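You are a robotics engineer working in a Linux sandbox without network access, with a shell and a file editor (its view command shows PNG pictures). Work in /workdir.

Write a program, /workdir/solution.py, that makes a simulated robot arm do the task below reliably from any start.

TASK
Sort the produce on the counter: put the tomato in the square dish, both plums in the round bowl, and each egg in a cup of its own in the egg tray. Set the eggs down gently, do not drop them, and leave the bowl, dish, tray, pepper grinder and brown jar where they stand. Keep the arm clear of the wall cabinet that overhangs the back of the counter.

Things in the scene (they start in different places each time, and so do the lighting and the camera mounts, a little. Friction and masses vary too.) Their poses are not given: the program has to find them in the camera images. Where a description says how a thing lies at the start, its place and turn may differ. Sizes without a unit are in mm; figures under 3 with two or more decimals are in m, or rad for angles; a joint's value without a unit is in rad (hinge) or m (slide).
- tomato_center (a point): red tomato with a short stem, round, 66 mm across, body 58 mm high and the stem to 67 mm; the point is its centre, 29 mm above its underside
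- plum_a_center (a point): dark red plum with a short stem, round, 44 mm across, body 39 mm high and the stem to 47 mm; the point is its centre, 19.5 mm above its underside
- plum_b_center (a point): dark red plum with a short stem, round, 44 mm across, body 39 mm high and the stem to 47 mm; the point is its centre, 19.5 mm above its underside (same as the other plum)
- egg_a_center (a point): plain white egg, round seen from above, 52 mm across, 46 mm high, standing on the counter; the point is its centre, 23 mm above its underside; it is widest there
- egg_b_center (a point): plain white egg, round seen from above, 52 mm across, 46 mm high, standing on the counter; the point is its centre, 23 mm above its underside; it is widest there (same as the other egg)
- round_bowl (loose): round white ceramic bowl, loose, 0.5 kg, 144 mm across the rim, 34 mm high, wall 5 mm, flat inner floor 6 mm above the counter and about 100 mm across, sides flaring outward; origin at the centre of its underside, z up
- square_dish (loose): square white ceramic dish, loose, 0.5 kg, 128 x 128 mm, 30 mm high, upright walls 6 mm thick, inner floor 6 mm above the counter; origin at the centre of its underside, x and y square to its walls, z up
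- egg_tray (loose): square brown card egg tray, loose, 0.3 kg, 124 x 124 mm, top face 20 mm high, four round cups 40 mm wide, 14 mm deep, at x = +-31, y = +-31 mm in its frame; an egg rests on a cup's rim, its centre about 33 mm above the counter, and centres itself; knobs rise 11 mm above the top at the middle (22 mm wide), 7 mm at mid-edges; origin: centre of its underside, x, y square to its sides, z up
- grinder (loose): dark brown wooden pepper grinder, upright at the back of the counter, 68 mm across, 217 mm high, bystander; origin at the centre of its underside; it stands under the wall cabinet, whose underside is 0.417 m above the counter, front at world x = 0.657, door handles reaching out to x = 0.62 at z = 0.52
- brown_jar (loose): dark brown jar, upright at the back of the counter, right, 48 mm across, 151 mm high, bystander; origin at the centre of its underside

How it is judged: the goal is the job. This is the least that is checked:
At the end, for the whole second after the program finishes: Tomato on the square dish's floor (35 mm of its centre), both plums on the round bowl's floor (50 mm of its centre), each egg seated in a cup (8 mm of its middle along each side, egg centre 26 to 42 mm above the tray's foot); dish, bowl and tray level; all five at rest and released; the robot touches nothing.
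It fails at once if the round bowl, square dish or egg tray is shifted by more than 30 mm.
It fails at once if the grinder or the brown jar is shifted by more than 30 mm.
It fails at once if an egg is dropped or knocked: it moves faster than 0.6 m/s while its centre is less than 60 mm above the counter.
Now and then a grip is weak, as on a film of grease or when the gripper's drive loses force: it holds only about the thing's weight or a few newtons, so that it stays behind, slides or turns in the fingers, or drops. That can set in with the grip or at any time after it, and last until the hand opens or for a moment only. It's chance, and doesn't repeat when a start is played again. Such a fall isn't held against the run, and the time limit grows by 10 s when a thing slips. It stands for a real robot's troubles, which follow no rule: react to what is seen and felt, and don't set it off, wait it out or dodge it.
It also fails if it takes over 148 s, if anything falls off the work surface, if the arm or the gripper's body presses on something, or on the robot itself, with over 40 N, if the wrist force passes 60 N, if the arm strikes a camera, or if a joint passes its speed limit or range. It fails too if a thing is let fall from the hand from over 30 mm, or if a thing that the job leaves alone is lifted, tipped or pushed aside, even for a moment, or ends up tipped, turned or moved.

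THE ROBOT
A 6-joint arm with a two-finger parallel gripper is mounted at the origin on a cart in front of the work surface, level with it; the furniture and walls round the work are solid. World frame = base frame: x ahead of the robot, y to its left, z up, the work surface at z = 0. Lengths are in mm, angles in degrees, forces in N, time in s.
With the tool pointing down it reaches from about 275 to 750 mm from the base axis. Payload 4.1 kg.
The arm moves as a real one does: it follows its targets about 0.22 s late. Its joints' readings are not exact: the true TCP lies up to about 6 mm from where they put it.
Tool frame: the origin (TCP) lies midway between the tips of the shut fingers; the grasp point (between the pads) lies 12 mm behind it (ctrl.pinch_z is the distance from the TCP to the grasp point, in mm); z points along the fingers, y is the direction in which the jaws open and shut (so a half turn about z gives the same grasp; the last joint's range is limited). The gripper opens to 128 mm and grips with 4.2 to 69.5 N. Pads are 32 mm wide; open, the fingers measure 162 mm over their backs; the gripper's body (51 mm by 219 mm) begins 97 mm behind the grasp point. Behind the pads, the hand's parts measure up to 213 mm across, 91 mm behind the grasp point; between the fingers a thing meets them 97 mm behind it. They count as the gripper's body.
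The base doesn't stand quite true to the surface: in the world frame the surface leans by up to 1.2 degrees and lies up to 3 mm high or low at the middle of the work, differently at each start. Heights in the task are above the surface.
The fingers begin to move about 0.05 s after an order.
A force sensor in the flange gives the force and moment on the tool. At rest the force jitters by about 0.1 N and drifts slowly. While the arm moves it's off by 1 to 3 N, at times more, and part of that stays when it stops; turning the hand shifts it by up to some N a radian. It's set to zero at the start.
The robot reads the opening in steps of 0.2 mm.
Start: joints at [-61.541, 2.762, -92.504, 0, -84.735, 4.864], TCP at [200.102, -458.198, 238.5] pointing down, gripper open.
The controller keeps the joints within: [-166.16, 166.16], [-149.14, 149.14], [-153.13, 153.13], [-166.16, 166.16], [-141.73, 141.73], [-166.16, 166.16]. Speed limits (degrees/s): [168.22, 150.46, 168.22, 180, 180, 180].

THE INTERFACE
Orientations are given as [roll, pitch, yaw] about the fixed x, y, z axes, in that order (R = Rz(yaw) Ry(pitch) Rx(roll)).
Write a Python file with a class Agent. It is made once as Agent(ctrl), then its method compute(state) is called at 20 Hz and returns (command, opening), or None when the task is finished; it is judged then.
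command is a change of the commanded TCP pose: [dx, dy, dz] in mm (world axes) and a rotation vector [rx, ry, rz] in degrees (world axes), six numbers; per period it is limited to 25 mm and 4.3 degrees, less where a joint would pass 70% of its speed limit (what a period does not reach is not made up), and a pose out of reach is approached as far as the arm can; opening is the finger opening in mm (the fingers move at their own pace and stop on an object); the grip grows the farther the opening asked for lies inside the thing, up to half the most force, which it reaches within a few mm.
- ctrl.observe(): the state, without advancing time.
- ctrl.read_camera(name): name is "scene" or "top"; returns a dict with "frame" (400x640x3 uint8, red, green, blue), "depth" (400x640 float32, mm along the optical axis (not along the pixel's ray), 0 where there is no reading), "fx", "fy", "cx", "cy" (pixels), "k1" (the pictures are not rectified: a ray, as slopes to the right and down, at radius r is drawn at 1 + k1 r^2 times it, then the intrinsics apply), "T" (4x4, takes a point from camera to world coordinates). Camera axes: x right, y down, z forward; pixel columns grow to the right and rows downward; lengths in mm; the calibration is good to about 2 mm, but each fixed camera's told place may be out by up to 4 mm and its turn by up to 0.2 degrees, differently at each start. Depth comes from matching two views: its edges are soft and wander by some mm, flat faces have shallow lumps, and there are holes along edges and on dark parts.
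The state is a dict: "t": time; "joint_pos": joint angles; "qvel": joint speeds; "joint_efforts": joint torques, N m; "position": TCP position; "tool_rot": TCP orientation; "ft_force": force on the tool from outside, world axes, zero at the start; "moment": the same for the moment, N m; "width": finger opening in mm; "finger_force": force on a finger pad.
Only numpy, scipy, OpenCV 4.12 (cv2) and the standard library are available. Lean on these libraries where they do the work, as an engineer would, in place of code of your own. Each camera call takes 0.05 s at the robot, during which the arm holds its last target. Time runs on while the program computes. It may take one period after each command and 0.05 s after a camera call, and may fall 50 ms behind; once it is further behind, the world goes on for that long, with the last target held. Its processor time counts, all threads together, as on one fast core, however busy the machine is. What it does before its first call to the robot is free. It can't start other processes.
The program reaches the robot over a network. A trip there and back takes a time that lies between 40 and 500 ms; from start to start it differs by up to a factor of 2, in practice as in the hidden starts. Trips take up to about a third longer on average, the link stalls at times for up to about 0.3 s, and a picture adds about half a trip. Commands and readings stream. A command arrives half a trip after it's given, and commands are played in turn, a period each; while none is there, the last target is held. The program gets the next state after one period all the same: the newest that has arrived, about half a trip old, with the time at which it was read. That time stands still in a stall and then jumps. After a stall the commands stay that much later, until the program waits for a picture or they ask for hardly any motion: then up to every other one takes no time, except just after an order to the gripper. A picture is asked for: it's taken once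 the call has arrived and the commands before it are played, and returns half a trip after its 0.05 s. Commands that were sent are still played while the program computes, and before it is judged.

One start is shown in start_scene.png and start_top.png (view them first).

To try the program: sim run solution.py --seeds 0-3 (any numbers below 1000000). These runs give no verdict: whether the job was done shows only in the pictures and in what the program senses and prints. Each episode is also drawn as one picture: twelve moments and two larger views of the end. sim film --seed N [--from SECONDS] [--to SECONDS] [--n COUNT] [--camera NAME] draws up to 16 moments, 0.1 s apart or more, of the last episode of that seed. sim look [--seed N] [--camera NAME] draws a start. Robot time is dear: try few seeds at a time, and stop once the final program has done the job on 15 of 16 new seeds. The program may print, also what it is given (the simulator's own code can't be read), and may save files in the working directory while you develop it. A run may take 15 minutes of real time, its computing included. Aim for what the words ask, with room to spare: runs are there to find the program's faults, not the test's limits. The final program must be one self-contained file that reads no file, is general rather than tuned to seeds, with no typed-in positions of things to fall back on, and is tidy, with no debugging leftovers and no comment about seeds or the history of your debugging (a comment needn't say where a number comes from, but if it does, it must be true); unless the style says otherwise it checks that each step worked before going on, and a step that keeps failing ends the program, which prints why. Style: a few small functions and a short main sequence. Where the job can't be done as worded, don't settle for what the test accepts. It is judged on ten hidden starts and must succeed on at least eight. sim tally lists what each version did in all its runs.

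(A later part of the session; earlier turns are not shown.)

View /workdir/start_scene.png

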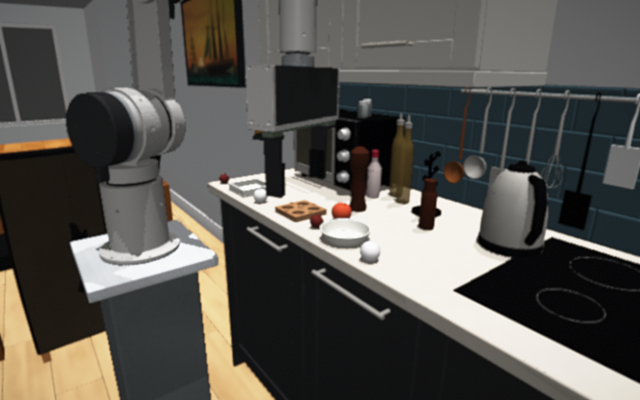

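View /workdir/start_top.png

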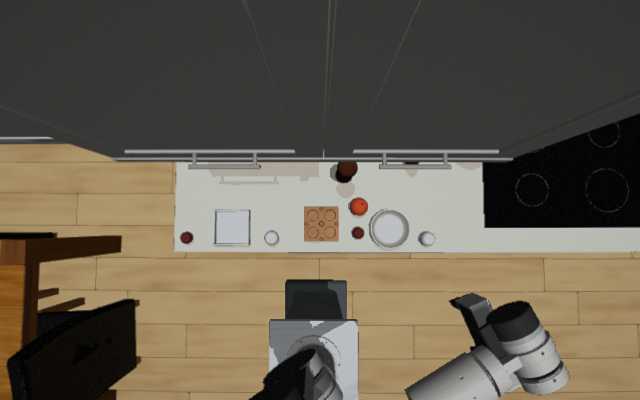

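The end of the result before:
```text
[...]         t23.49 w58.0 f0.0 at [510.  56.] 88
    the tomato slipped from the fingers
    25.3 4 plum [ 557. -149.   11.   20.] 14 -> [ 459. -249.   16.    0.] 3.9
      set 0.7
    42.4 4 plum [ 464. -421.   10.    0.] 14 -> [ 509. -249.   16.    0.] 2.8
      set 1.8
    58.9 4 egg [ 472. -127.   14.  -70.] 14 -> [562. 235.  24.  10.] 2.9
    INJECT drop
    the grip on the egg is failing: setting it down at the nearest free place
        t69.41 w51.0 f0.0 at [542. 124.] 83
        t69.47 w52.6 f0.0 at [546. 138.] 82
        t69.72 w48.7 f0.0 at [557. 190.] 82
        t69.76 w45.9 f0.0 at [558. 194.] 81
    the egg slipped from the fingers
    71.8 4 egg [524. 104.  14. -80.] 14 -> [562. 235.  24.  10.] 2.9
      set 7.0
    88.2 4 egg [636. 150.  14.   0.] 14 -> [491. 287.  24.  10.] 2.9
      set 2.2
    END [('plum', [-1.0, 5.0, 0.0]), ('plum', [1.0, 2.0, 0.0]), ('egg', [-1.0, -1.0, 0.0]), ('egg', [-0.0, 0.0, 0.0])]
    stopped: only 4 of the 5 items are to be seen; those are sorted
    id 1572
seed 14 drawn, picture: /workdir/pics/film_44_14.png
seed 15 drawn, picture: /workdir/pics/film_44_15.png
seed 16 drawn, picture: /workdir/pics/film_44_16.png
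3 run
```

```bash
cd /workdir; python3 lg.py 2793 37.5-42; python3 lg.py 44173 88-94.5 | awk 'NR%3==0'; sim film --seed 16 --from 22.8 --to 26 --n 12 --camera scene; sim film --seed 11 --from 56.5 --to 58.1 --n 4 --camera scene; python3 end.py 44173 2793 3971
```

View /workdir/pics/film_44_16.png

View /workdir/pics/film_41_11.png

View /workdir/pics/film_44_15.png

```text
[[37.5 79.8 79.8 -0.3 -0.8  0.1 43.1 48.9 34.7]
 [37.6 79.8 79.8 -0.4 -0.1 -0.5 43.1 48.9 34.7]
 [37.7 79.8 79.8 -1.3 -0.2  0.5 43.1 48.9 34.7]
 [37.8 79.8 79.8 -0.3 -1.7  0.3 43.1 48.9 34.7]
 [37.9 79.8 79.8 -0.8 -0.3 -0.6 43.1 48.9 34.7]
 [38.  79.8 79.8 -0.7 -1.2 -0.8 43.1 48.9 34.7]
 [38.1 79.8 79.8 -0.2  1.8 -0.3 43.1 48.9 34.7]
 [38.2 79.8 79.7 -0.5  0.8 -0.3 43.1 48.9 34.7]
 [38.3 79.8 79.3  0.1  1.1 -0.5 43.1 48.9 34.7]
 [38.3 79.8 79.2  0.4  1.7 -0.1 43.1 48.9 34.7]
 [38.5 79.8 78.5 -0.1  0.4  0.  43.1 48.9 34.7]
 [38.6 79.1 79.  -0.6  0.6 -0.2 43.1 48.9 34.8]
 [38.7 74.  79.4 -0.3  0.5 -0.3 43.1 48.9 34.7]
 [38.8 68.1 79.8 -0.7  0.2 -0.4 43.1 48.9 34.7]
 [38.9 62.3 80.  -0.9 -0.3 -0.1 43.1 48.9 34.8]
 [39.  56.4 78.9 -0.2  0.2  0.5 43.1 48.9 34.8]
 [39.1 50.5 74.  -0.2  0.6  0.7 43.1 48.9 34.7]
 [39.2 44.7 67.9 -0.3  0.5  0.1 43.1 48.9 34.8]
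 [39.3 38.8 60.8 -0.5  0.5  0.6 43.1 48.9 34.7]
 [39.4 58.8 57.6  0.8  0.6 50.8 43.1 48.9 34.8]
 [39.5 58.8 55.9  3.   0.5 48.6 43.1 48.7 34.7]
 [39.6 58.5 52.7  4.8  1.6 49.9 43.1 48.5 34.8]
 [39.7 57.9 54.   0.3  1.   7.3 43.1 48.5 34.7]
 [39.8 57.3 55.5 -0.1  0.7 -0.3 43.1 48.5 34.7]
 [39.9 56.7 56.6 -0.5  0.6  0.  43.1 48.5 34.8]
 [40.  56.1 56.9  0.1  0.8 -0.5 43.1 48.5 34.7]
 [40.1 55.7 56.9 -0.3  0.7 -0.3 43.1 48.5 34.7]
 [40.2 55.8 57.  -0.4  0.9 -0.3 43.1 48.5 34.8]
 [40.3 55.8 57.  -0.5  0.5 -0.3 43.1 48.5 34.7]
 [40.4 55.7 56.9 -0.4  0.7 -0.6 43.1 48.5 34.8]
 [40.5 55.4 56.6 -0.4  0.4 -0.3 43.1 48.5 34.7]
 [40.6 55.1 56.3 -0.5  0.6 -0.1 43.1 48.5 34.7]
 [40.7 55.  56.2 -0.5  0.5 -0.3 43.1 48.5 34.7]
 [40.8 54.8 56.  -0.3  0.8 -0.  43.1 48.5 34.7]
 [40.9 54.5 55.7 -0.9  0.8 -0.3 43.1 48.5 34.8]
 [41.  54.2 55.4 -0.3  0.8 -0.1 43.1 48.5 34.8]
 [41.1 53.9 55.1 -0.4  0.5 -0.3 43.1 48.5 34.8]
 [41.2 53.6 54.8 -0.5  0.8  0.4 43.1 48.5 34.7]
 [41.3 53.5 54.7 -0.4  1.   2.4 43.1 48.5 34.8]
 [41.4 53.4 54.6  0.1  1.1  3.7 43.1 48.5 34.7]
 [41.5 53.3 54.5 -0.1  0.6  5.7 43.1 48.5 34.8]
 [41.6 53.2 54.4 -0.2  1.2  7.8 43.1 48.5 34.8]
 [41.7 53.2 54.4 -0.3  1.   8.  43.1 48.5 34.8]
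 [41.8 53.2 54.4 -0.1  0.8  8.8 43.1 48.5 34.7]
 [41.9 53.2 54.4 -0.1  0.8  9.1 43.1 48.5 34.7]]
 [88.2 49.  51.  -2.8 -1.   0.6 80.  80.   0. ]
 [88.5 47.4 50.6 -3.3 -0.9  0.5 80.  80.   0. ]
 [88.8 45.7 48.6 -3.2 -0.7  0.3 80.  80.   0. ]
 [89.1 44.1 47.  -3.1 -0.7  0.5 80.  80.   0. ]
 [89.4 42.3 45.4 -2.9 -0.8  0.5 80.  80.   0. ]
 [89.7 40.5 43.6 -3.  -0.9  0.5 80.  80.   0. ]
 [90.  38.7 41.7 -3.2 -1.   0.4 80.  80.   0. ]
 [90.4 36.9 39.9 -3.1 -0.9  0.3 80.  80.   0. ]
 [90.6 35.1 38.1 -2.7 -1.1  0.4 80.  80.   0. ]
 [90.9 33.3 36.3 -2.8 -0.8  1.  80.  80.   0. ]
 [91.2 31.5 34.5 -2.7 -1.   0.2 80.  80.   0. ]
 [91.5 29.7 32.8 -2.8 -0.3  0.4 80.  80.   0. ]
 [91.8 27.9 31.  -3.3 -1.3  0.3 80.  80.   0. ]
 [92.1 26.1 29.3 -2.9 -0.7  0.7 80.  80.   0. ]
 [92.4 24.3 27.4 -2.8 -1.1  0.6 80.  80.   0. ]
 [92.7 22.5 25.6 -3.  -0.9  0.6 80.  80.   0. ]
 [93.  20.7 23.8 -3.  -1.   0.4 80.  80.   0. ]
 [93.3 18.9 22.1 -3.  -0.8  0.3 80.  80.   0. ]
 [93.6 23.3 20.7 -4.9  1.2 10.4 80.  80.   5. ]
 [93.9 61.8 21.  -1.6 -0.6  1.  80.  80.   0.5]
 [94.2 94.6 48.3 -3.2 -0.9  0.4 80.  80.   0. ]
picture: /workdir/pics/part_0_16.png
picture: /workdir/pics/part_1_11.png
```

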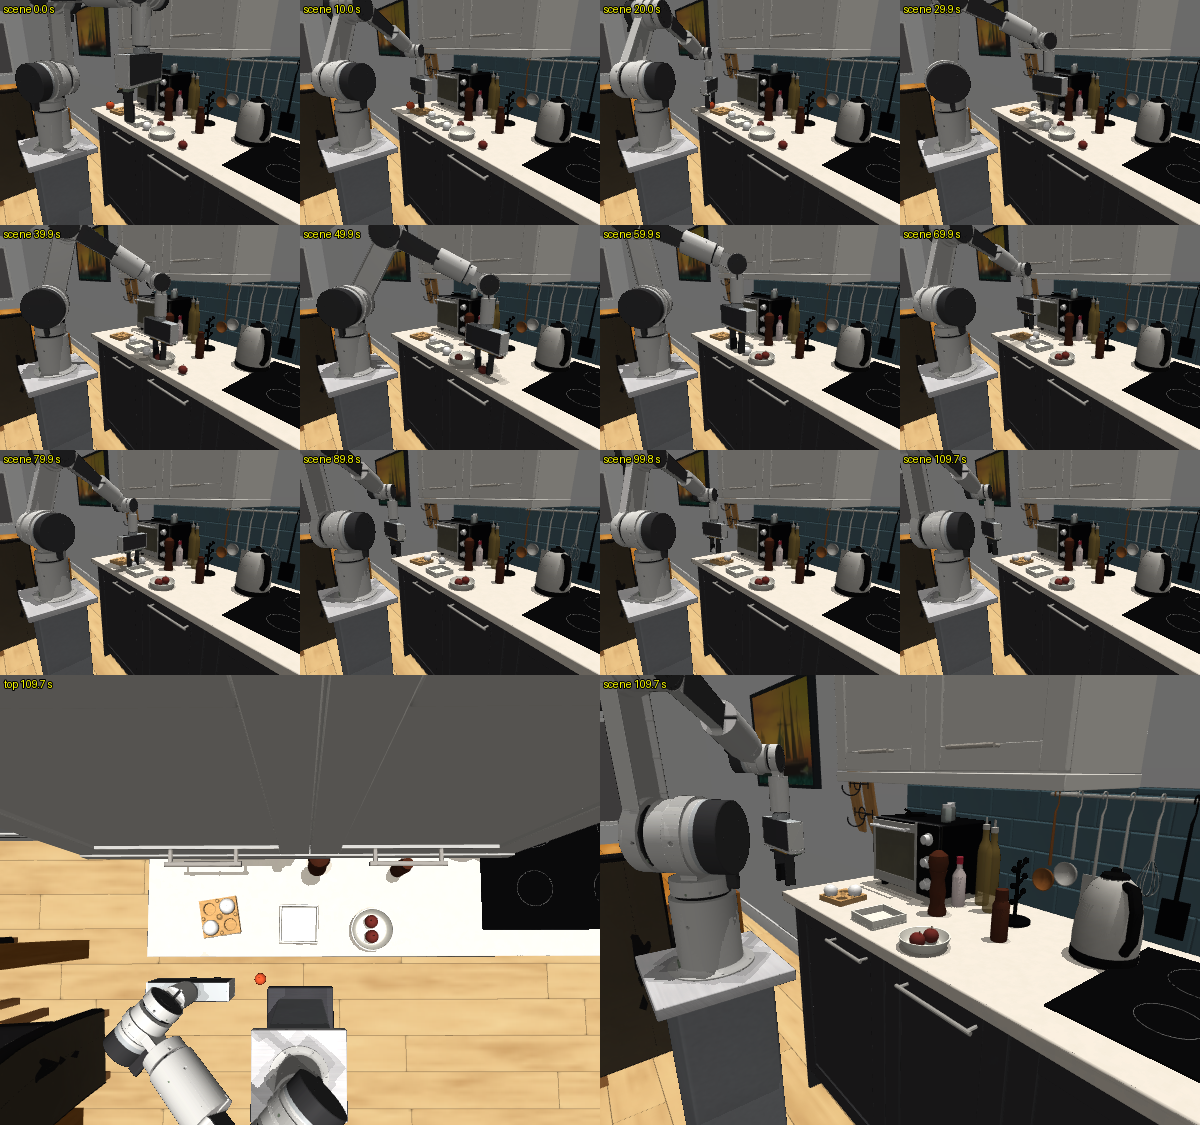

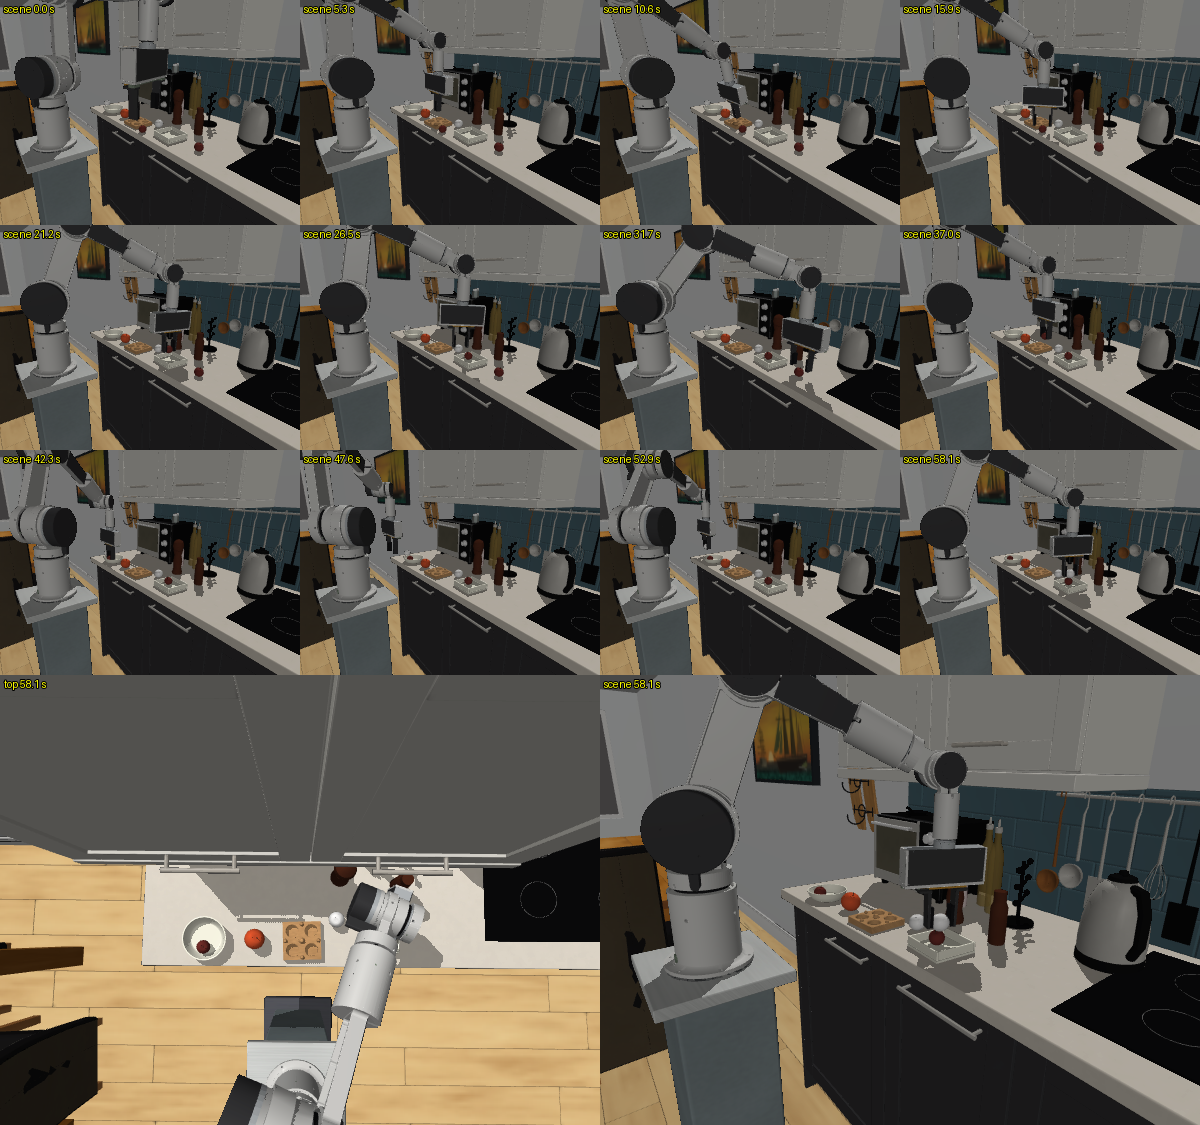

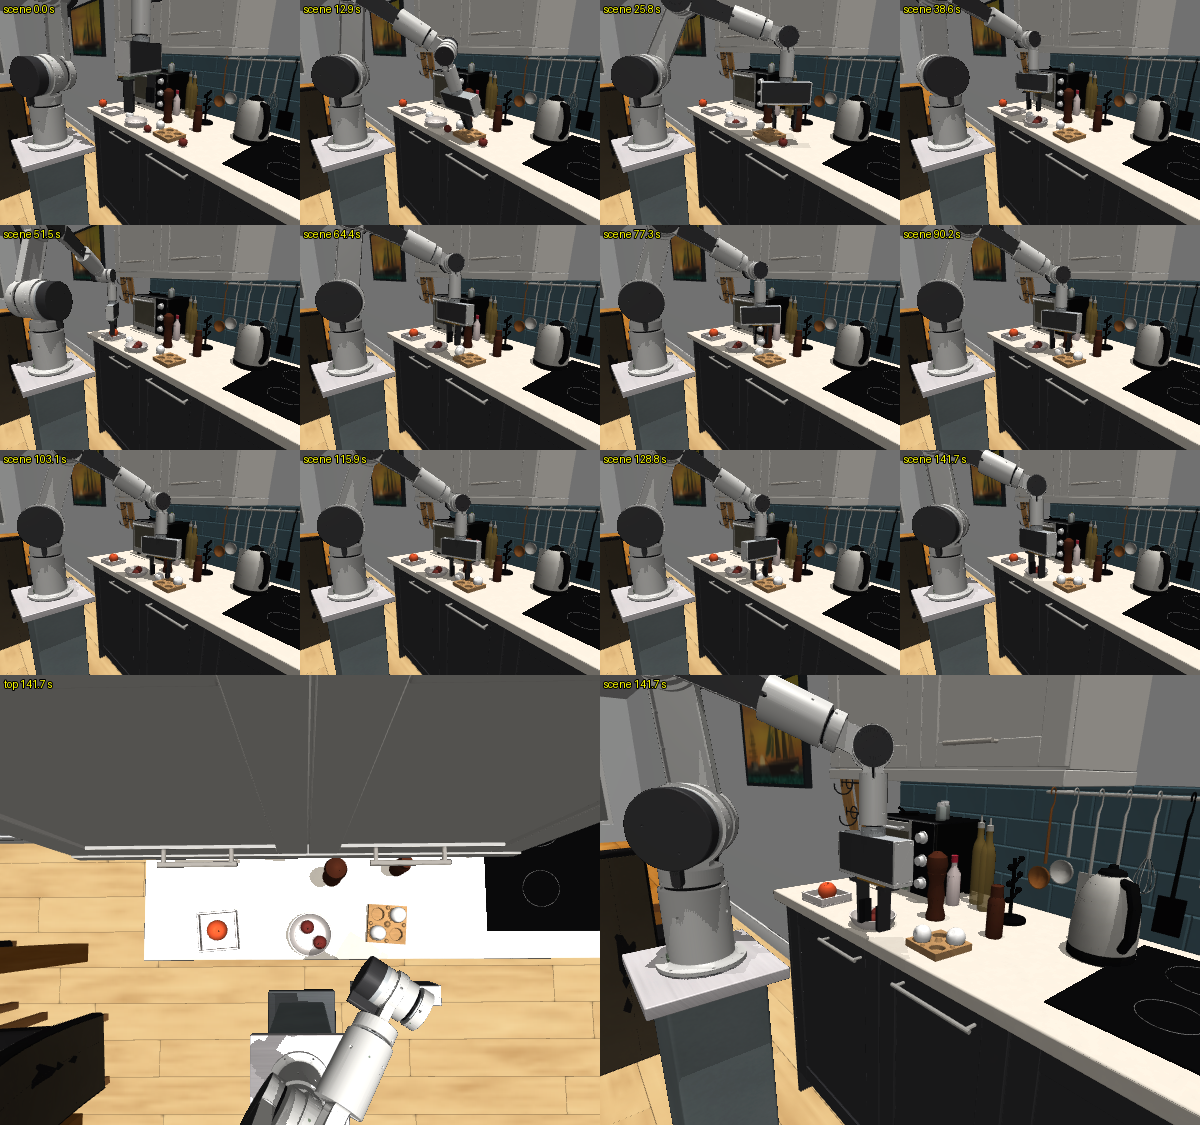

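```bash
cd /workdir; python3 - <<'E'
s=open('solution.py').read()
def rep(a,b):
    global s
    assert s.count(a)==1,a
    s=s.replace(a,b)
rep("np.minimum(gaps.max(axis=1), 0)).min()","np.minimum(gaps.max(axis=1), 0)).min(initial=np.inf)")
rep('''"tray": [(square(62), 20), (circle(11, 12), KNOB)] + [(k + circle(6, 8), 27) for k in circle(54, 4)]}''','''"tray": [(square(62), 20), (patch(50, 10).reshape(-1, 2), 20), (circle(11, 12), KNOB)]
             + [(knob + circle(6, 8), 27) for knob in circle(54, 4)]}''')
rep("self.pose[2] + 20)))\n","self.pose[2] + 20)))\n            yield from self.wait(0.6)\n")
rep("arm.lower(goal[2] + 10, 60","arm.lower(goal[2] + (10 if hold.room > -2 else 30), 60")
open('solution.py','w').write(s)
E
sed -i "s/{'egg':('bowl','dish'),'plum':('tray','dish'),'tomato':('tray','bowl')}\[kind.name\]\[mode\]/WRONG[kind.name]/; s/ and (kind is EGG or N\[0\]==1)/ and kind.name in WRONG/; s/^            print('INJECT',kind.name,name); hold=\(.*\)/            if norm(points[points[:,2]>36][:,:2]-spot[:2]).min()>48: print('INJECT',kind.name,name); hold=\1/" inj_tail.py
for m in "{'egg':'dish'} 12-12" "{'plum':'tray'} 13-13" "{'tomato':'bowl'} 14-14"; do set -- $m; (cat solution.py dbg_tail.py inj_tail.py; echo "MODE='wrong';WRONG=$1") > inj.py; sim run inj.py --seeds $2 | grep -v -E "f(1[6-9]|2.|3.)\.. at"; done; cat solution.py
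```

```text
seed 12: ran (92.12 s, 2.13 s of it while the program computed)
  peaks (forces smoothed over 0.04 s; joint_speed as a share of its limit): {'wrist_N': 19.82, 'joint_speed': 0.49}
  printed:
    touch -6.0 offset [-5.  4.]
    14.0 5 plum [ 444. -191.   10.   10.] 14 -> [ 517. -311.   16.    0.] 3.9
      set 0.2
    27.0 5 tomato [470. 438.  20.   0.] 14 -> [488. 293.  26. -40.] 8.7
      set 1.0
    42.4 5 egg [446.  86.  14.   0.] 14 -> [481. -31.  24.  10.] 2.9
      set 0.9
    56.0 5 egg [ 442. -386.   14.   10.] 14 -> [552. -82.  24.  10.] 2.9
    the grip on the egg is failing: setting it down at the nearest free place
        t65.28 w50.0 f8.1 at [560. -91.] 92
      set 8.4
    71.0 5 plum [ 548. -159.   11.  -50.] 5.6 -> [ 568. -311.   17.    0.] 2.4
      set 1.2
    END [('tomato', [-0.0, 2.0, 0.0]), ('plum', [6.0, 1.0, 0.0]), ('plum', [1.0, 1.0, 0.0]), ('egg', [-1.0, -1.0, 0.0]), ('egg', [-0.0, 1.0, 0.0])]
    all sorted
    id 2793
seed 12 drawn, picture: /workdir/pics/film_45_12.png
1 run
seed 13: ran (127.57 s, 2.81 s of it while the program computed)
  peaks (forces smoothed over 0.04 s; joint_speed as a share of its limit): {'wrist_N': 17.09, 'joint_speed': 0.49}
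  printed:
    touch 0.0 offset [3. 0.]
    13.8 5 plum [435. 220.  10.  20.] 14 -> [543.  52.  16.   0.] 3.9
    INJECT plum tray
      set 3.9
    28.0 5 plum [ 579. -119.   11.    0.] 14 -> [543.  52.  16.   0.] 3.9
      set 1.1
    43.0 5 tomato [ 478. -499.   20.    0.] 14 -> [ 476. -285.   26.  -40.] 9.4
      set 1.4
    57.6 5 egg [ 464. -158.   14.  -60.] 14 -> [478. 311.  24. -80.] 2.2
      set 1.5
    73.6 5 egg [474. 465.  14. -50.] 14 -> [539. 320.  24. -20.] -2.6
    the grip on the egg is failing: setting it down at the nearest free place
        t79.91 w48.9 f8.4 at [474. 467.] 21
      set -2.7
    91.1 5 egg [476. 463.  14. -60.] 14 -> [539. 320.  24. -20.] -2.6
      set 13.9
    106.4 5 plum [528. 382.  20. -80.] -0.3 -> [493.  52.  16.   0.] 2.6
      set 5.2
    END [('tomato', [-1.0, 3.0, 0.0]), ('plum', [-0.0, -4.0, 0.0]), ('plum', [-3.0, 2.0, 0.0]), ('egg', [-7.0, -1.0, 0.0]), ('egg', [-8.0, 4.0, 0.0])]
    all sorted
    id 30301
seed 13 drawn, picture: /workdir/pics/film_46_13.png
1 run
seed 14: ran (110.02 s, 2.7 s of it while the program computed)
  peaks (forces smoothed over 0.04 s; joint_speed as a share of its limit): {'wrist_N': 15.35, 'joint_speed': 0.46}
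  printed:
    touch -5.2 offset [-6.  5.]
    14.0 5 tomato [ 464. -182.   20.  -10.] 14 -> [472. 297.  26.  40.] 8.7
    INJECT tomato bowl
      set 1.7
    27.3 5 egg [ 581. -110.   14.    0.] 14 -> [538.  17.  24.  10.] 3.2
      set 2.3
    41.1 5 egg [450. 160.  14. -50.] 14 -> [470.  72.  24.  10.] 3.2
      set 2.1
    54.9 5 tomato [ 544. -308.   26.   50.] 4.0 -> [472. 297.  26.  40.] 8.7
      set 6.0
    76.2 5 plum [464. 434.  10.   0.] 14 -> [ 513. -311.   16.    0.] 3.9
      set 0.7
    94.0 5 plum [ 470. -442.   10.    0.] 14 -> [ 564. -311.   17.    0.] 2.4
      set 4.1
    END [('tomato', [-6.0, -5.0, 0.0]), ('plum', [3.0, -2.0, 0.0]), ('plum', [5.0, 1.0, 0.0]), ('egg', [-1.0, 1.0, 0.0]), ('egg', [-2.0, -1.0, 0.0])]
    all sorted
    id 3971
seed 14 drawn, picture: /workdir/pics/film_47_14.png
1 run
"""Sort the produce: tomato into the dish, plums into the bowl, eggs into the tray.

Lengths are in mm, angles in degrees, forces in N. Positions are (x, y, height above the
counter) unless called world. Whatever moves the robot is a generator of its commands.
"""
from collections import Counter, namedtuple

import cv2
import numpy as np
from scipy import ndimage
from scipy.spatial.transform import Rotation

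Kind = namedtuple("Kind", "name radius half_height count home tolerance")
Item = namedtuple("Item", "kind centre")
Hold = namedtuple("Hold", "room pose opening")
Container = namedtuple("Container", "xy angle")

TOMATO = Kind("tomato", 33, 29, 1, "dish", 30)
PLUM = Kind("plum", 22, 19.5, 2, "bowl", 43)
EGG = Kind("egg", 26, 23, 2, "tray", 10)
KINDS = (TOMATO, PLUM, EGG)
ITEM_COUNT = sum(kind.count for kind in KINDS)
CUPS = 31 * np.array([[1, 1], [1, -1], [-1, 1], [-1, -1]])
FLOOR = 6           # inner floor of the bowl and of the dish
KNOB = 31           # top of the tray's middle knob
SEAT = 33           # centre of an egg in a cup
GRID = np.dstack(np.mgrid[330:760:2, -720:720:2]).astype(float)     # the region searched
MAP_HEIGHT = 25     # the level at which pictures are laid over it

CABINET_X, HANDLES_X = 657, 620
WRIST_LENGTH = 400  # from the fingertips to the wrist's axis
REACH_SCALE = 1.009 # the camera sees the hand move slightly less far than the joints tell
LANE_X = 490        # here the hand can turn freely in front of the tall things
LOOKOUT_X = 320     # here the arm does not hide the counter
TRAVEL = 95         # height of the fingertips between places
GRIP_DEPTH = 9      # fingertips below an item's centre
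SQUEEZE = 6         # opening asked for, below the width of a held item
ROOMY = 11          # room round the fingers with which they need not feel their way
RELEASE_PLAY = 3    # between an item and each finger when letting go
CREEP_LEAD = 2.2    # of the target over the hand while feeling for a touch
FAST, CARRY = 350, 220  # mm/s
TURN_SPEED = 70     # degrees/s
PERIOD = 0.05


class Failure(Exception):
    """The job cannot go on."""


# ---------------------------------------------------------------- geometry

def norm(v):
    return np.linalg.norm(v, axis=-1)


def turned(xy, angle):
    c, s = np.cos(np.radians(angle)), np.sin(np.radians(angle))
    return np.asarray(xy) @ [[c, s], [-s, c]]


def at_height(xy, height):
    return np.insert(np.asarray(xy, float), 2, height, axis=-1)


def with_height(pose, height):
    return np.r_[pose[:2], height, pose[3]]


def circle(radius, n=64):
    a = np.linspace(0, 2 * np.pi, n, endpoint=False)
    return radius * np.c_[np.cos(a), np.sin(a)]


def square(half):
    return half * circle(1) / abs(circle(1)).max(axis=1, keepdims=True)


def patch(half, step=2):
    return np.dstack(np.mgrid[-half:half + step:step, -half:half + step:step])


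# ---------------------------------------------------------------- seeing

class View:
    """A few pictures of the top camera, merged into colours and heights above the counter."""

    def __init__(self, ctrl, shots, plane=None):
        pictures = [ctrl.read_camera("top") for _ in range(shots)]
        self.cam = cam = pictures[0]
        depths = np.array([p["depth"] for p in pictures])
        depth = depths.sum(0) / np.maximum((depths > 0).sum(0), 1)
        drawn = (np.dstack(np.indices(depth.shape)[::-1]) - [cam["cx"], cam["cy"]]) / [cam["fx"], cam["fy"]]
        rays = drawn
        for _ in range(3):
            rays = drawn / (1 + cam["k1"] * norm(rays)[..., None] ** 2)
        self.points = (at_height(rays, 1) * depth[..., None]) @ cam["T"][:3, :3].T + cam["T"][:3, 3]
        xy, height = self.points[..., :2], self.points[..., 2]
        self.searched = ((xy > GRID[0, 0]) & (xy < GRID[-1, -1])).all(-1)
        rgb = np.mean([p["frame"] for p in pictures], axis=0, dtype=np.float32)
        counter = self.searched & (abs(height) < 25)
        self.rgb = rgb / np.median(rgb[counter], axis=0)
        self.plane = fit_plane(self.points[counter & (self.rgb[..., 2] > 0.7)]) if plane is None else plane
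        height -= at_height(xy, 1) @ self.plane

    def sample(self, image, xy, height):
        """The image's values where the points xy, at that height, are drawn."""
        cam = self.cam
        world = at_height(xy, at_height(xy, 1) @ self.plane + height)
        seen = (world - cam["T"][:3, 3]) @ cam["T"][:3, :3]
        rays = seen[..., :2] / seen[..., 2:]
        pixels = rays * (1 + cam["k1"] * norm(rays)[..., None] ** 2) * [cam["fx"], cam["fy"]] + [cam["cx"], cam["cy"]]
        return cv2.remap(np.float32(image), np.float32(pixels), None, cv2.INTER_LINEAR)

    def maps(self):
        """Height, hue, saturation and brightness (the counter's is 1) over GRID."""
        both = self.sample(np.dstack([self.rgb, self.points[..., 2]]), GRID, MAP_HEIGHT)
        hue, saturation, value = cv2.split(cv2.cvtColor(both[..., :3].copy(), cv2.COLOR_RGB2HSV))
        height = cv2.medianBlur(np.where((both[..., 3] > -20) & (both[..., 3] < 100), both[..., 3], 0), 5)
        return height, (hue + 180) % 360 - 180, saturation, value

    def located(self, xy, level):
        """Where a thing stands that shows at xy in the maps and whose outline is at that level."""
        eye = self.cam["T"][:3, 3]
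        return xy + (eye[:2] - xy) * (level - MAP_HEIGHT) / eye[2]


def fit_plane(points):
    rows, z = at_height(points[:, :2], 1), points[:, 2]
    plane = np.zeros(3)
    for tolerance in (30, 10, 6, 4, 4):
        near = abs(rows @ plane - z) < tolerance
        plane = np.linalg.lstsq(rows[near], z[near], rcond=None)[0]
    return plane


def best_match(image, template, window):
    """Likeness (1 is perfect) and place of the template's best match in an image over GRID."""
    image, template = np.float32(image), np.float32(template * window)
    energy = cv2.filter2D(image ** 2, -1, np.float32(window)) + (template ** 2).sum()
    likeness = 2 * cv2.filter2D(image, -1, template) / energy
    return likeness.max(), GRID.reshape(-1, 2)[likeness.argmax()]


def find_containers(view):
    """Bowl and dish by the shape of their rims, the tray by its brown square."""
    height, hue, saturation, _ = view.maps()
    white = height * (saturation < 0.2)
    brown = np.clip(saturation / 0.45, 0, 1) * (abs(hue - 33) < 12) * ndimage.binary_dilation(height > 8, iterations=4)
    rounds = {0: norm(patch(96))}
    squares = {a: abs(turned(patch(96), -a)).max(-1) for a in range(-45, 45, 3)}
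    found = {}
    for name, image, shapes, radii, profile, level in (
            ("bowl", white, rounds, [50, 67, 72, 73], [FLOOR, 34, 34, 0], 28),
            ("dish", white, squares, [57, 58, 64, 65], [FLOOR, 30, 30, 0], 22),
            ("tray", brown, squares, [62, 64], [1, 0], 10)):
        matches = [(*best_match(image, ndimage.gaussian_filter(np.interp(r, radii, profile), 1.5), r < radii[-1] + 8), a)
                   for a, r in shapes.items()]
        likeness, xy, angle = max(matches, key=lambda match: match[0])
        if likeness < 0.8:
            raise Failure(f"the {name} is not to be seen")
        found[name] = Container(view.located(xy, level), angle)
    return found


def find_produce(view):
    """The tomato and the plums by their colours, the eggs as raised white discs."""
    height, hue, saturation, value = view.maps()
    raised = ndimage.grey_opening(height, size=7) > 24
    red = (saturation > 0.25) & (value > 0.25) & (abs(hue) < 21) & ndimage.binary_dilation(raised, iterations=6)
    images = {TOMATO: red & (hue > 7), PLUM: red, EGG: raised & (saturation < 0.2)}
    free = np.ones(height.shape, bool)
    items = []
    for kind in KINDS:
        for _ in range(kind.count):
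            r = norm(patch(40))
            likeness, xy = best_match(images[kind] & free, np.clip((kind.radius + 3 - r) / 10, 0, 1), r < kind.radius + 6)
            if likeness > 0.65:
                distance = norm(GRID - xy)
                free &= distance > kind.radius + 2
                level = np.median(height[distance < 10]) - kind.half_height
                items.append(Item(kind, at_height(view.located(xy, level), level)))
    return items


def find_fingers(view, place, rotation):
    """How far from their expected place the shut, dark fingers show against the brown tray."""
    corners = rotation.apply([(x, y, z) for x in (-16, 16) for y in (-17, 17) for z in (0, -100)])
    ray = view.cam["T"][:3, 3] - place
    flat = (corners - corners[:, 2:] * ray / ray[2])[:, 1::-1]
    shape = cv2.fillConvexPoly(np.zeros((81, 81), np.float32), cv2.convexHull(np.int32(flat + 40.5)), 1)
    edges = (ndimage.gaussian_filter(shape, 3) - shape) * (patch(40, 1)[..., 0] > -8)
    brown = view.sample(view.rgb[..., 0] - view.rgb[..., 2], place[:2] + patch(60, 1), place[2])
    offset = np.array(cv2.minMaxLoc(cv2.matchTemplate(brown, edges, cv2.TM_CCOEFF))[3][::-1]) - 20.0
    if abs(offset).max() > 18:
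        raise Failure("the fingers are not to be seen over the tray")
    return offset


# ---------------------------------------------------------------- moving

def hand_rotation(pose):
    """Fingers down, the hand leaning just enough to keep the wrist in reach and off the cabinet."""
    xy, bearing = pose[:2], np.arctan2(pose[1], pose[0])
    housing = 48 * np.cos(bearing) + max(-140 * np.sin(bearing), 45 * np.sin(bearing))
    front = np.interp(pose[2], [30, 90], [CABINET_X, HANDLES_X]) - 25
    wrist = xy * min(1, 690 / norm(xy))
    wrist[0] = min(wrist[0], front - housing)
    lean = np.arcsin((xy - wrist) / WRIST_LENGTH)
    return Rotation.from_rotvec([lean[1], -lean[0], 0]) * Rotation.from_euler("xz", [180, pose[3]], degrees=True)


class Arm:
    """Moves the fingertips between poses (x, y, height above the counter, yaw)."""

    def __init__(self, state, plane):
        self.state, self.plane, self.opening = state, plane.copy(), 128
        self.offset = np.zeros(2)   # between the camera's coordinates and the arm's
        self.position = np.array(state["position"])
        self.rotation = Rotation.from_euler("xyz", state["tool_rot"], degrees=True)
        self.pose = np.r_[self.position[:2] / REACH_SCALE, self.height(), state["tool_rot"][2]]

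    def height(self):
        x, y, z = self.state["position"]
        return z - self.plane @ [x, y, 1]

    def command(self, pose):
        xy = REACH_SCALE * pose[:2] - self.offset
        position = np.r_[xy, pose[2] + self.plane @ [*xy, 1]]
        rotation = hand_rotation(pose)
        change = np.r_[position - self.position, (rotation * self.rotation.inv()).as_rotvec(degrees=True)]
        self.pose, self.position, self.rotation = pose, position, rotation
        return change, self.opening

    def wait(self, seconds, until=lambda: False):
        """Hold still; tell whether the condition came true in that time."""
        end = self.state["t"] + seconds
        while self.state["t"] < end and not until():
            yield np.zeros(6), self.opening
        return until()

    def move(self, goal, speed, until=lambda: False):
        """Command a straight move with soft ends; tell whether the condition cut it short."""
        start, way = self.pose, goal - self.pose
        cruise = np.ones(1 + int(max(norm(way[:3]) / speed, abs(way[3]) / TURN_SPEED) / PERIOD))
        profile = np.convolve(cruise, np.hanning(4 + speed // 35)[1:-1]).cumsum()
        for share in profile / profile[-1]:
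            if until():
                return True
            yield self.command(start + share * way)
        return False

    def go(self, goal, speed, until=lambda: False):
        """Move and wait for the arm to be there; tell whether the condition cut it short."""
        if (yield from self.move(goal, speed, until)):
            return True
        there = lambda: norm(self.state["position"] - self.position) < 1 + speed / 100
        if not (yield from self.wait(3, lambda: there() or until())):
            raise Failure(f"the arm does not get to {goal.round()}")
        return until()

    def lower(self, height, speed, until=lambda: False):
        """Go down through free space; stop and tell if something is met or the condition comes true."""
        rest = self.state["ft_force"][2]
        stopped = yield from self.go(with_height(self.pose, height), speed,
                                     lambda: self.state["ft_force"][2] > rest + 6 or until())
        if stopped:
            yield self.command(with_height(self.pose, min(self.height() + 2, self.pose[2] + 20)))
            yield from self.wait(0.6)
        return stopped

    def feel(self, lowest):
        """Creep down until a light touch and tell whether one came.

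        The target stays close to the last reading, which bounds the force when the link stalls.
        """
        yield from self.wait(0.2)
        rest, lag = self.state["ft_force"][2], np.clip(self.height() - self.pose[2], -1, 1)
        end = self.state["t"] + 25
        while self.state["ft_force"][2] < rest + 2:
            if self.pose[2] < lowest:
                return False
            if self.state["t"] > end:
                raise Failure("the arm does not come down")
            yield self.command(with_height(self.pose, max(self.pose[2] - 0.3, self.height() - lag - CREEP_LEAD)))
        yield self.command(with_height(self.pose, self.height() + 0.3))
        return True

    def pitch(self, angle):
        """Swing the hand about its fingertips; it must be swung back before the next move."""
        for share in np.hanning(22) / np.hanning(22).sum():
            yield np.array([0, 0, 0, 0, angle * share, 0]), self.opening

    def fingers(self, opening):
        """Work the fingers slowly, so that they do not knock what they meet."""
        for self.opening in np.linspace(self.opening, opening, 2 + int(abs(opening - self.opening) / 3)):
            yield np.zeros(6), self.opening

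    def grips(self):
        return self.state["finger_force"] > 15

    def empty(self):
        return self.state["width"] < self.opening + 1 and self.state["finger_force"] < 0.5


# ---------------------------------------------------------------- planning

def outline(item):
    """Points round a fruit's or an egg's waist, shoulder and top."""
    r, h = item.kind.radius, item.kind.half_height
    return item.centre + np.vstack([at_height(circle(a * r, 24), b * h) for a, b in ((1, 0), (0.7, 0.7), (0.1, 1.3))])


def fixtures(view, containers):
    """Points on the containers, on the tall things behind them, and across the hidden back."""
    rings = {"bowl": [(circle(r), h) for r, h in ((72, 34), (67, 34), (61, 24), (55, 14))],
             "dish": [(square(64), 30), (square(58), 30)],
             "tray": [(square(62), 20), (patch(50, 10).reshape(-1, 2), 20), (circle(11, 12), KNOB)]
             + [(knob + circle(6, 8), 27) for knob in circle(54, 4)]}
    points = [at_height(box.xy + turned(ring, box.angle), h) for name, box in containers.items() for ring, h in rings[name]]
    x, _, height = np.moveaxis(view.points, -1, 0)
    tall = ndimage.binary_opening(view.searched & (x > LANE_X) & (height > 100) & (height < 250))
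    hidden = np.mgrid[CABINET_X:CABINET_X + 1, -720:720:15, 220:221].reshape(3, -1).T
    return np.vstack(points + [view.points[tall] - [15, 0, 0], hidden])


def clearance(points, pose, opening):
    """Least distance from the hand's fingers and body to the points; negative if they meet."""
    x, y, z = hand_rotation(pose).apply(points - pose[:3], inverse=True).T
    gaps = np.vstack([np.c_[abs(x) - 16, abs(abs(y) - opening / 2 - 8.5) - 8.5, z],
                      np.c_[abs(x) - 26, abs(y) - 110, z + 100]])
    return (norm(np.maximum(gaps, 0)) + np.minimum(gaps.max(axis=1), 0)).min(initial=np.inf)


def best_hold(item, points, play):
    """The roomiest way to have the fingers round an item, with that play on either side."""
    points = points[norm(points[:, :2] - item.centre[:2]) < 150]
    opening = 2 * (item.kind.radius + play)
    holds = []
    for yaw in range(-90, 91, 10):
        axes = hand_rotation(np.r_[item.centre, yaw]).as_matrix()
        pose = np.r_[item.centre + GRIP_DEPTH * axes[:, 2], yaw]
        lowest = pose[2] - abs(axes[2, :2]) @ [16, opening / 2 + 17]
        room = min(clearance(points, pose, opening), 2 * lowest, 16) - abs(yaw) / 100
        holds.append(Hold(room, pose, opening))
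    return max(holds, key=lambda hold: hold.room)


def plan_pick(item, points):
    holds = [(best_hold(item, points, play), play) for play in (14, 9, 5)]
    return max((hold._replace(room=min(hold.room, play)) for hold, play in holds), key=lambda hold: hold.room)


def plan_place(kind, spots, others, points):
    """The hold at that one of the spots which leaves both item and hand the most room."""
    holds = []
    for spot in spots:
        hold = best_hold(Item(kind, spot), points, RELEASE_PLAY)
        gap = min([norm(o.centre - spot) - o.kind.radius - kind.radius for o in others] + [30])
        holds.append(hold._replace(room=min(hold.room, gap) + gap / 20))
    return max(holds, key=lambda hold: hold.room)


def home_spots(kind, containers):
    box = containers[kind.home]
    offsets = {TOMATO: np.zeros((1, 2)), PLUM: np.vstack([circle(25, 12), circle(32, 12)]), EGG: CUPS}[kind]
    return at_height(box.xy + turned(offsets, box.angle), SEAT if kind is EGG else FLOOR + kind.half_height)


def misplaced(items, containers):
    """The items still to be moved, including a plum that leaves no room in the bowl for the other."""
    def off(item):
        middles = home_spots(EGG, containers)[:, :2] if item.kind is EGG else [containers[item.kind.home].xy]
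        return norm(middles - item.centre[:2]).min()

    astray = [off(item) > item.kind.tolerance or item.centre[2] > home_spots(item.kind, containers)[0, 2] for item in items]
    plum_to_come = any(out and item.kind is PLUM for item, out in zip(items, astray))
    return [item for item, out in zip(items, astray) if out or (plum_to_come and item.kind is PLUM and off(item) < 13)]


def resting(item, containers):
    """The item at the height of what it lies on; the measured height is kept where it is propped up."""
    reach = {name: turned(item.centre[:2] - box.xy, -box.angle) for name, box in containers.items()}
    inside = norm(reach["bowl"]) < 72 or abs(reach["dish"]).max() < 64
    level = item.kind.half_height + (FLOOR if inside else 0)
    if abs(reach["tray"]).max() < 62:
        level = item.kind.half_height + SEAT - EGG.half_height
    return item if item.centre[2] > level + 8 else Item(item.kind, at_height(item.centre[:2], level))


def route(start, goal, points, opening):
    """Straight there, or by the front lane where the hand would pass close to something tall."""
    if min(clearance(points, pose, opening) for pose in np.linspace(start, goal, 25)) > 8:
        return [goal]
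    return [np.minimum(pose, [LANE_X, np.inf, np.inf, np.inf]) for pose in (start, goal)] + [goal]


def carry_height(kind, start, goal, points):
    """As low as safely clears what lies along the way, so that an item that slips falls little."""
    low = points[points[:, 2] < 100]
    near = ((low[:, :2] > np.minimum(start[:2], [min(goal[0], LANE_X), goal[1]]) - 60)
            & (low[:, :2] < np.maximum(start[:2], goal[:2]) + 60)).all(axis=1)
    return low[near, 2].max(initial=0) + 15 + kind.half_height - GRIP_DEPTH


def nearest_landing(pose, source, target, points):
    """The nearest pose on the way from source to target at which the item can be set down."""
    way = [with_height(p, source[2]) for p in np.linspace(source, target, 30)]
    clear = [p for p in way if norm(points[:, :2] - p[:2]).min() > 62 and clearance(points, p, 72) > 5]
    return min(clear + [source, target], key=lambda p: norm(p[:2] - pose[:2]))


# ---------------------------------------------------------------- the job

def travel(arm, goal, points, speed=FAST, height=TRAVEL, until=lambda: False):
    """Rise and cross to above the goal; tell whether the condition cut it short."""
    start, goal = with_height(arm.pose, height), with_height(goal, height)
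    if (yield from arm.move(start, 150, until)):
        return True
    for pose in route(start, goal, points, arm.opening)[:-1]:
        if (yield from arm.move(pose, speed, until)):
            return True
    return (yield from arm.go(goal, speed, until))


def calibrate(ctrl, arm, plane, tray, points):
    """Tie the arm to the camera at the tray: feel its middle knob, then see the fingers over it."""
    arm.opening = 1
    yield from travel(arm, np.r_[tray.xy, 0, 0], points)
    if (yield from arm.lower(KNOB + 15, 80)) or not (yield from arm.feel(KNOB - 18)):
        raise Failure("the tray is not felt where the camera shows it")
    print("touch %.1f" % (arm.pose[2] - KNOB), end=" ") #DBG
    arm.plane[2] += arm.pose[2] - KNOB
    arm.pose = with_height(arm.pose, KNOB)
    yield from arm.move(with_height(arm.pose, KNOB + 20), 100)
    angle = 25 - np.degrees(np.arcsin(arm.rotation.as_matrix()[0, 2]))
    yield from arm.pitch(-angle)
    yield from arm.wait(0.6)
    rotation = Rotation.from_euler("y", -angle, degrees=True) * arm.rotation
    arm.offset = find_fingers(View(ctrl, 1, plane), arm.pose[:3], rotation)
    arm.pose[:2] += arm.offset / REACH_SCALE
    print("offset", arm.offset) #DBG
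    yield from arm.pitch(angle)


def survey(ctrl, arm, plane, containers, points):
    """Get out of the camera's way and look until the produce is all seen and lies still."""
    yield from travel(arm, np.r_[LOOKOUT_X, np.clip(arm.pose[1], -450, 350), 0, 0], points)
    items = []
    for _ in range(5):
        before, items = items, [resting(item, containers) for item in find_produce(View(ctrl, 2, plane))]
        if sum(any(norm(a.centre - b.centre) < 6 for b in before) for a in items) == ITEM_COUNT:
            break
    return items


def pick(arm, kind, hold, points):
    """Take hold of an item; tell whether the grip is firm and as wide as the item."""
    arm.opening = hold.opening
    yield from travel(arm, hold.pose, points)
    if not (yield from arm.lower(hold.pose[2] + GRIP_DEPTH + kind.half_height + 3, 120)):
        yield from arm.lower(hold.pose[2], 40) if hold.room > ROOMY else arm.feel(hold.pose[2])
    if arm.pose[2] > hold.pose[2] + 6:
        print(f"the fingers met something on the way down to the {kind.name}")
        return False
    for _ in range(2):
        yield from arm.fingers(2 * kind.radius - 14)
        if (yield from arm.wait(1, arm.grips)) and abs(arm.state["width"] - 2 * kind.radius) < 10:
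            arm.opening = arm.state["width"] - SQUEEZE
            return True
        print(f"no firm grip on the {kind.name}")
        yield from release(arm, hold.opening)
    return False


def release(arm, opening):
    yield from arm.fingers(opening)
    if not (yield from arm.wait(2, lambda: arm.state["width"] > opening - 3)):
        raise Failure("the fingers do not open")


def place(arm, kind, hold, points):
    """Carry the item over, lower it until it is felt to rest, and let go."""
    source, goal = arm.pose, hold.pose
    height = carry_height(kind, source, goal, points)
    if (yield from travel(arm, goal, points, CARRY, height, lambda: not arm.grips())):
        print(f"the grip on the {kind.name} is failing: setting it down at the nearest free place")
        goal = nearest_landing(arm.pose, source, goal, points)
        yield from travel(arm, goal, points, CARRY // 2, height, arm.empty)
    if not arm.empty():
        yield from arm.lower(goal[2] + (10 if hold.room > -2 else 30), 60, arm.empty)
    if arm.empty():
        print(f"the {kind.name} slipped from the fingers")
        return
    yield from arm.feel(goal[2] - 6)
    print("  set", round(arm.pose[2] - goal[2], 1)) #DBG
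    yield from release(arm, hold.opening)


def next_move(arm, todo, items, containers, fixed):
    """Item, pick, place and obstacles of the best move: roomy ones first, eggs last, else the nearest."""
    moves = []
    for item in sorted(todo, key=lambda item: (item.kind is EGG, norm(item.centre[:2] - arm.pose[:2]))):
        others = [other for other in items if other is not item]
        points = np.vstack([fixed] + [outline(other) for other in others])
        source = plan_pick(item, points)
        target = plan_place(item.kind, home_spots(item.kind, containers), others, points)
        moves.append((item, source, target, points))
        if source.room > ROOMY and target.room > -2:
            return moves[-1]
    return max(moves, key=lambda move: move[1].room + min(move[2].room, 0))


class Agent:
    def __init__(self, ctrl):
        self.ctrl, self.arm, self.commands = ctrl, None, self.sort_produce()

    def compute(self, state):
        if self.arm:
            self.arm.state = state
        try:
            return next(self.commands, None)
        except Failure as failure:
            print("stopped:", failure)
            return None

    def sort_produce(self):
        view = View(self.ctrl, 4)
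        containers = find_containers(view)
        fixed = fixtures(view, containers)
        arm = self.arm = Arm(self.ctrl.observe(), view.plane)
        items = [resting(item, containers) for item in find_produce(view)]
        yield from calibrate(self.ctrl, arm, view.plane, containers["tray"], fixed)
        tries = Counter()
        while todo := misplaced(items, containers):
            item, source, target, points = next_move(arm, todo, items, containers, fixed)
            print("%.1f" % arm.state["t"], len(items), item.kind.name, source.pose.round(), round(source.room, 1), "->", target.pose.round(), round(target.room, 1)) #DBG
            tries[item.kind] += 1
            if tries[item.kind] > item.kind.count + 4:
                raise Failure(f"the {item.kind.name} keeps failing to get into the {item.kind.home}")
            if (yield from pick(arm, item.kind, source, points)):
                yield from place(arm, item.kind, target, points)
            items = yield from survey(self.ctrl, arm, view.plane, containers, points)
        print("END", [(i.kind.name, min(i.centre - home_spots(i.kind, containers), key=norm).round().tolist()) for i in items]) #DBG
        if len(items) < ITEM_COUNT:
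            raise Failure(f"only {len(items)} of the {ITEM_COUNT} items are to be seen; those are sorted")
        print("all sorted")
```

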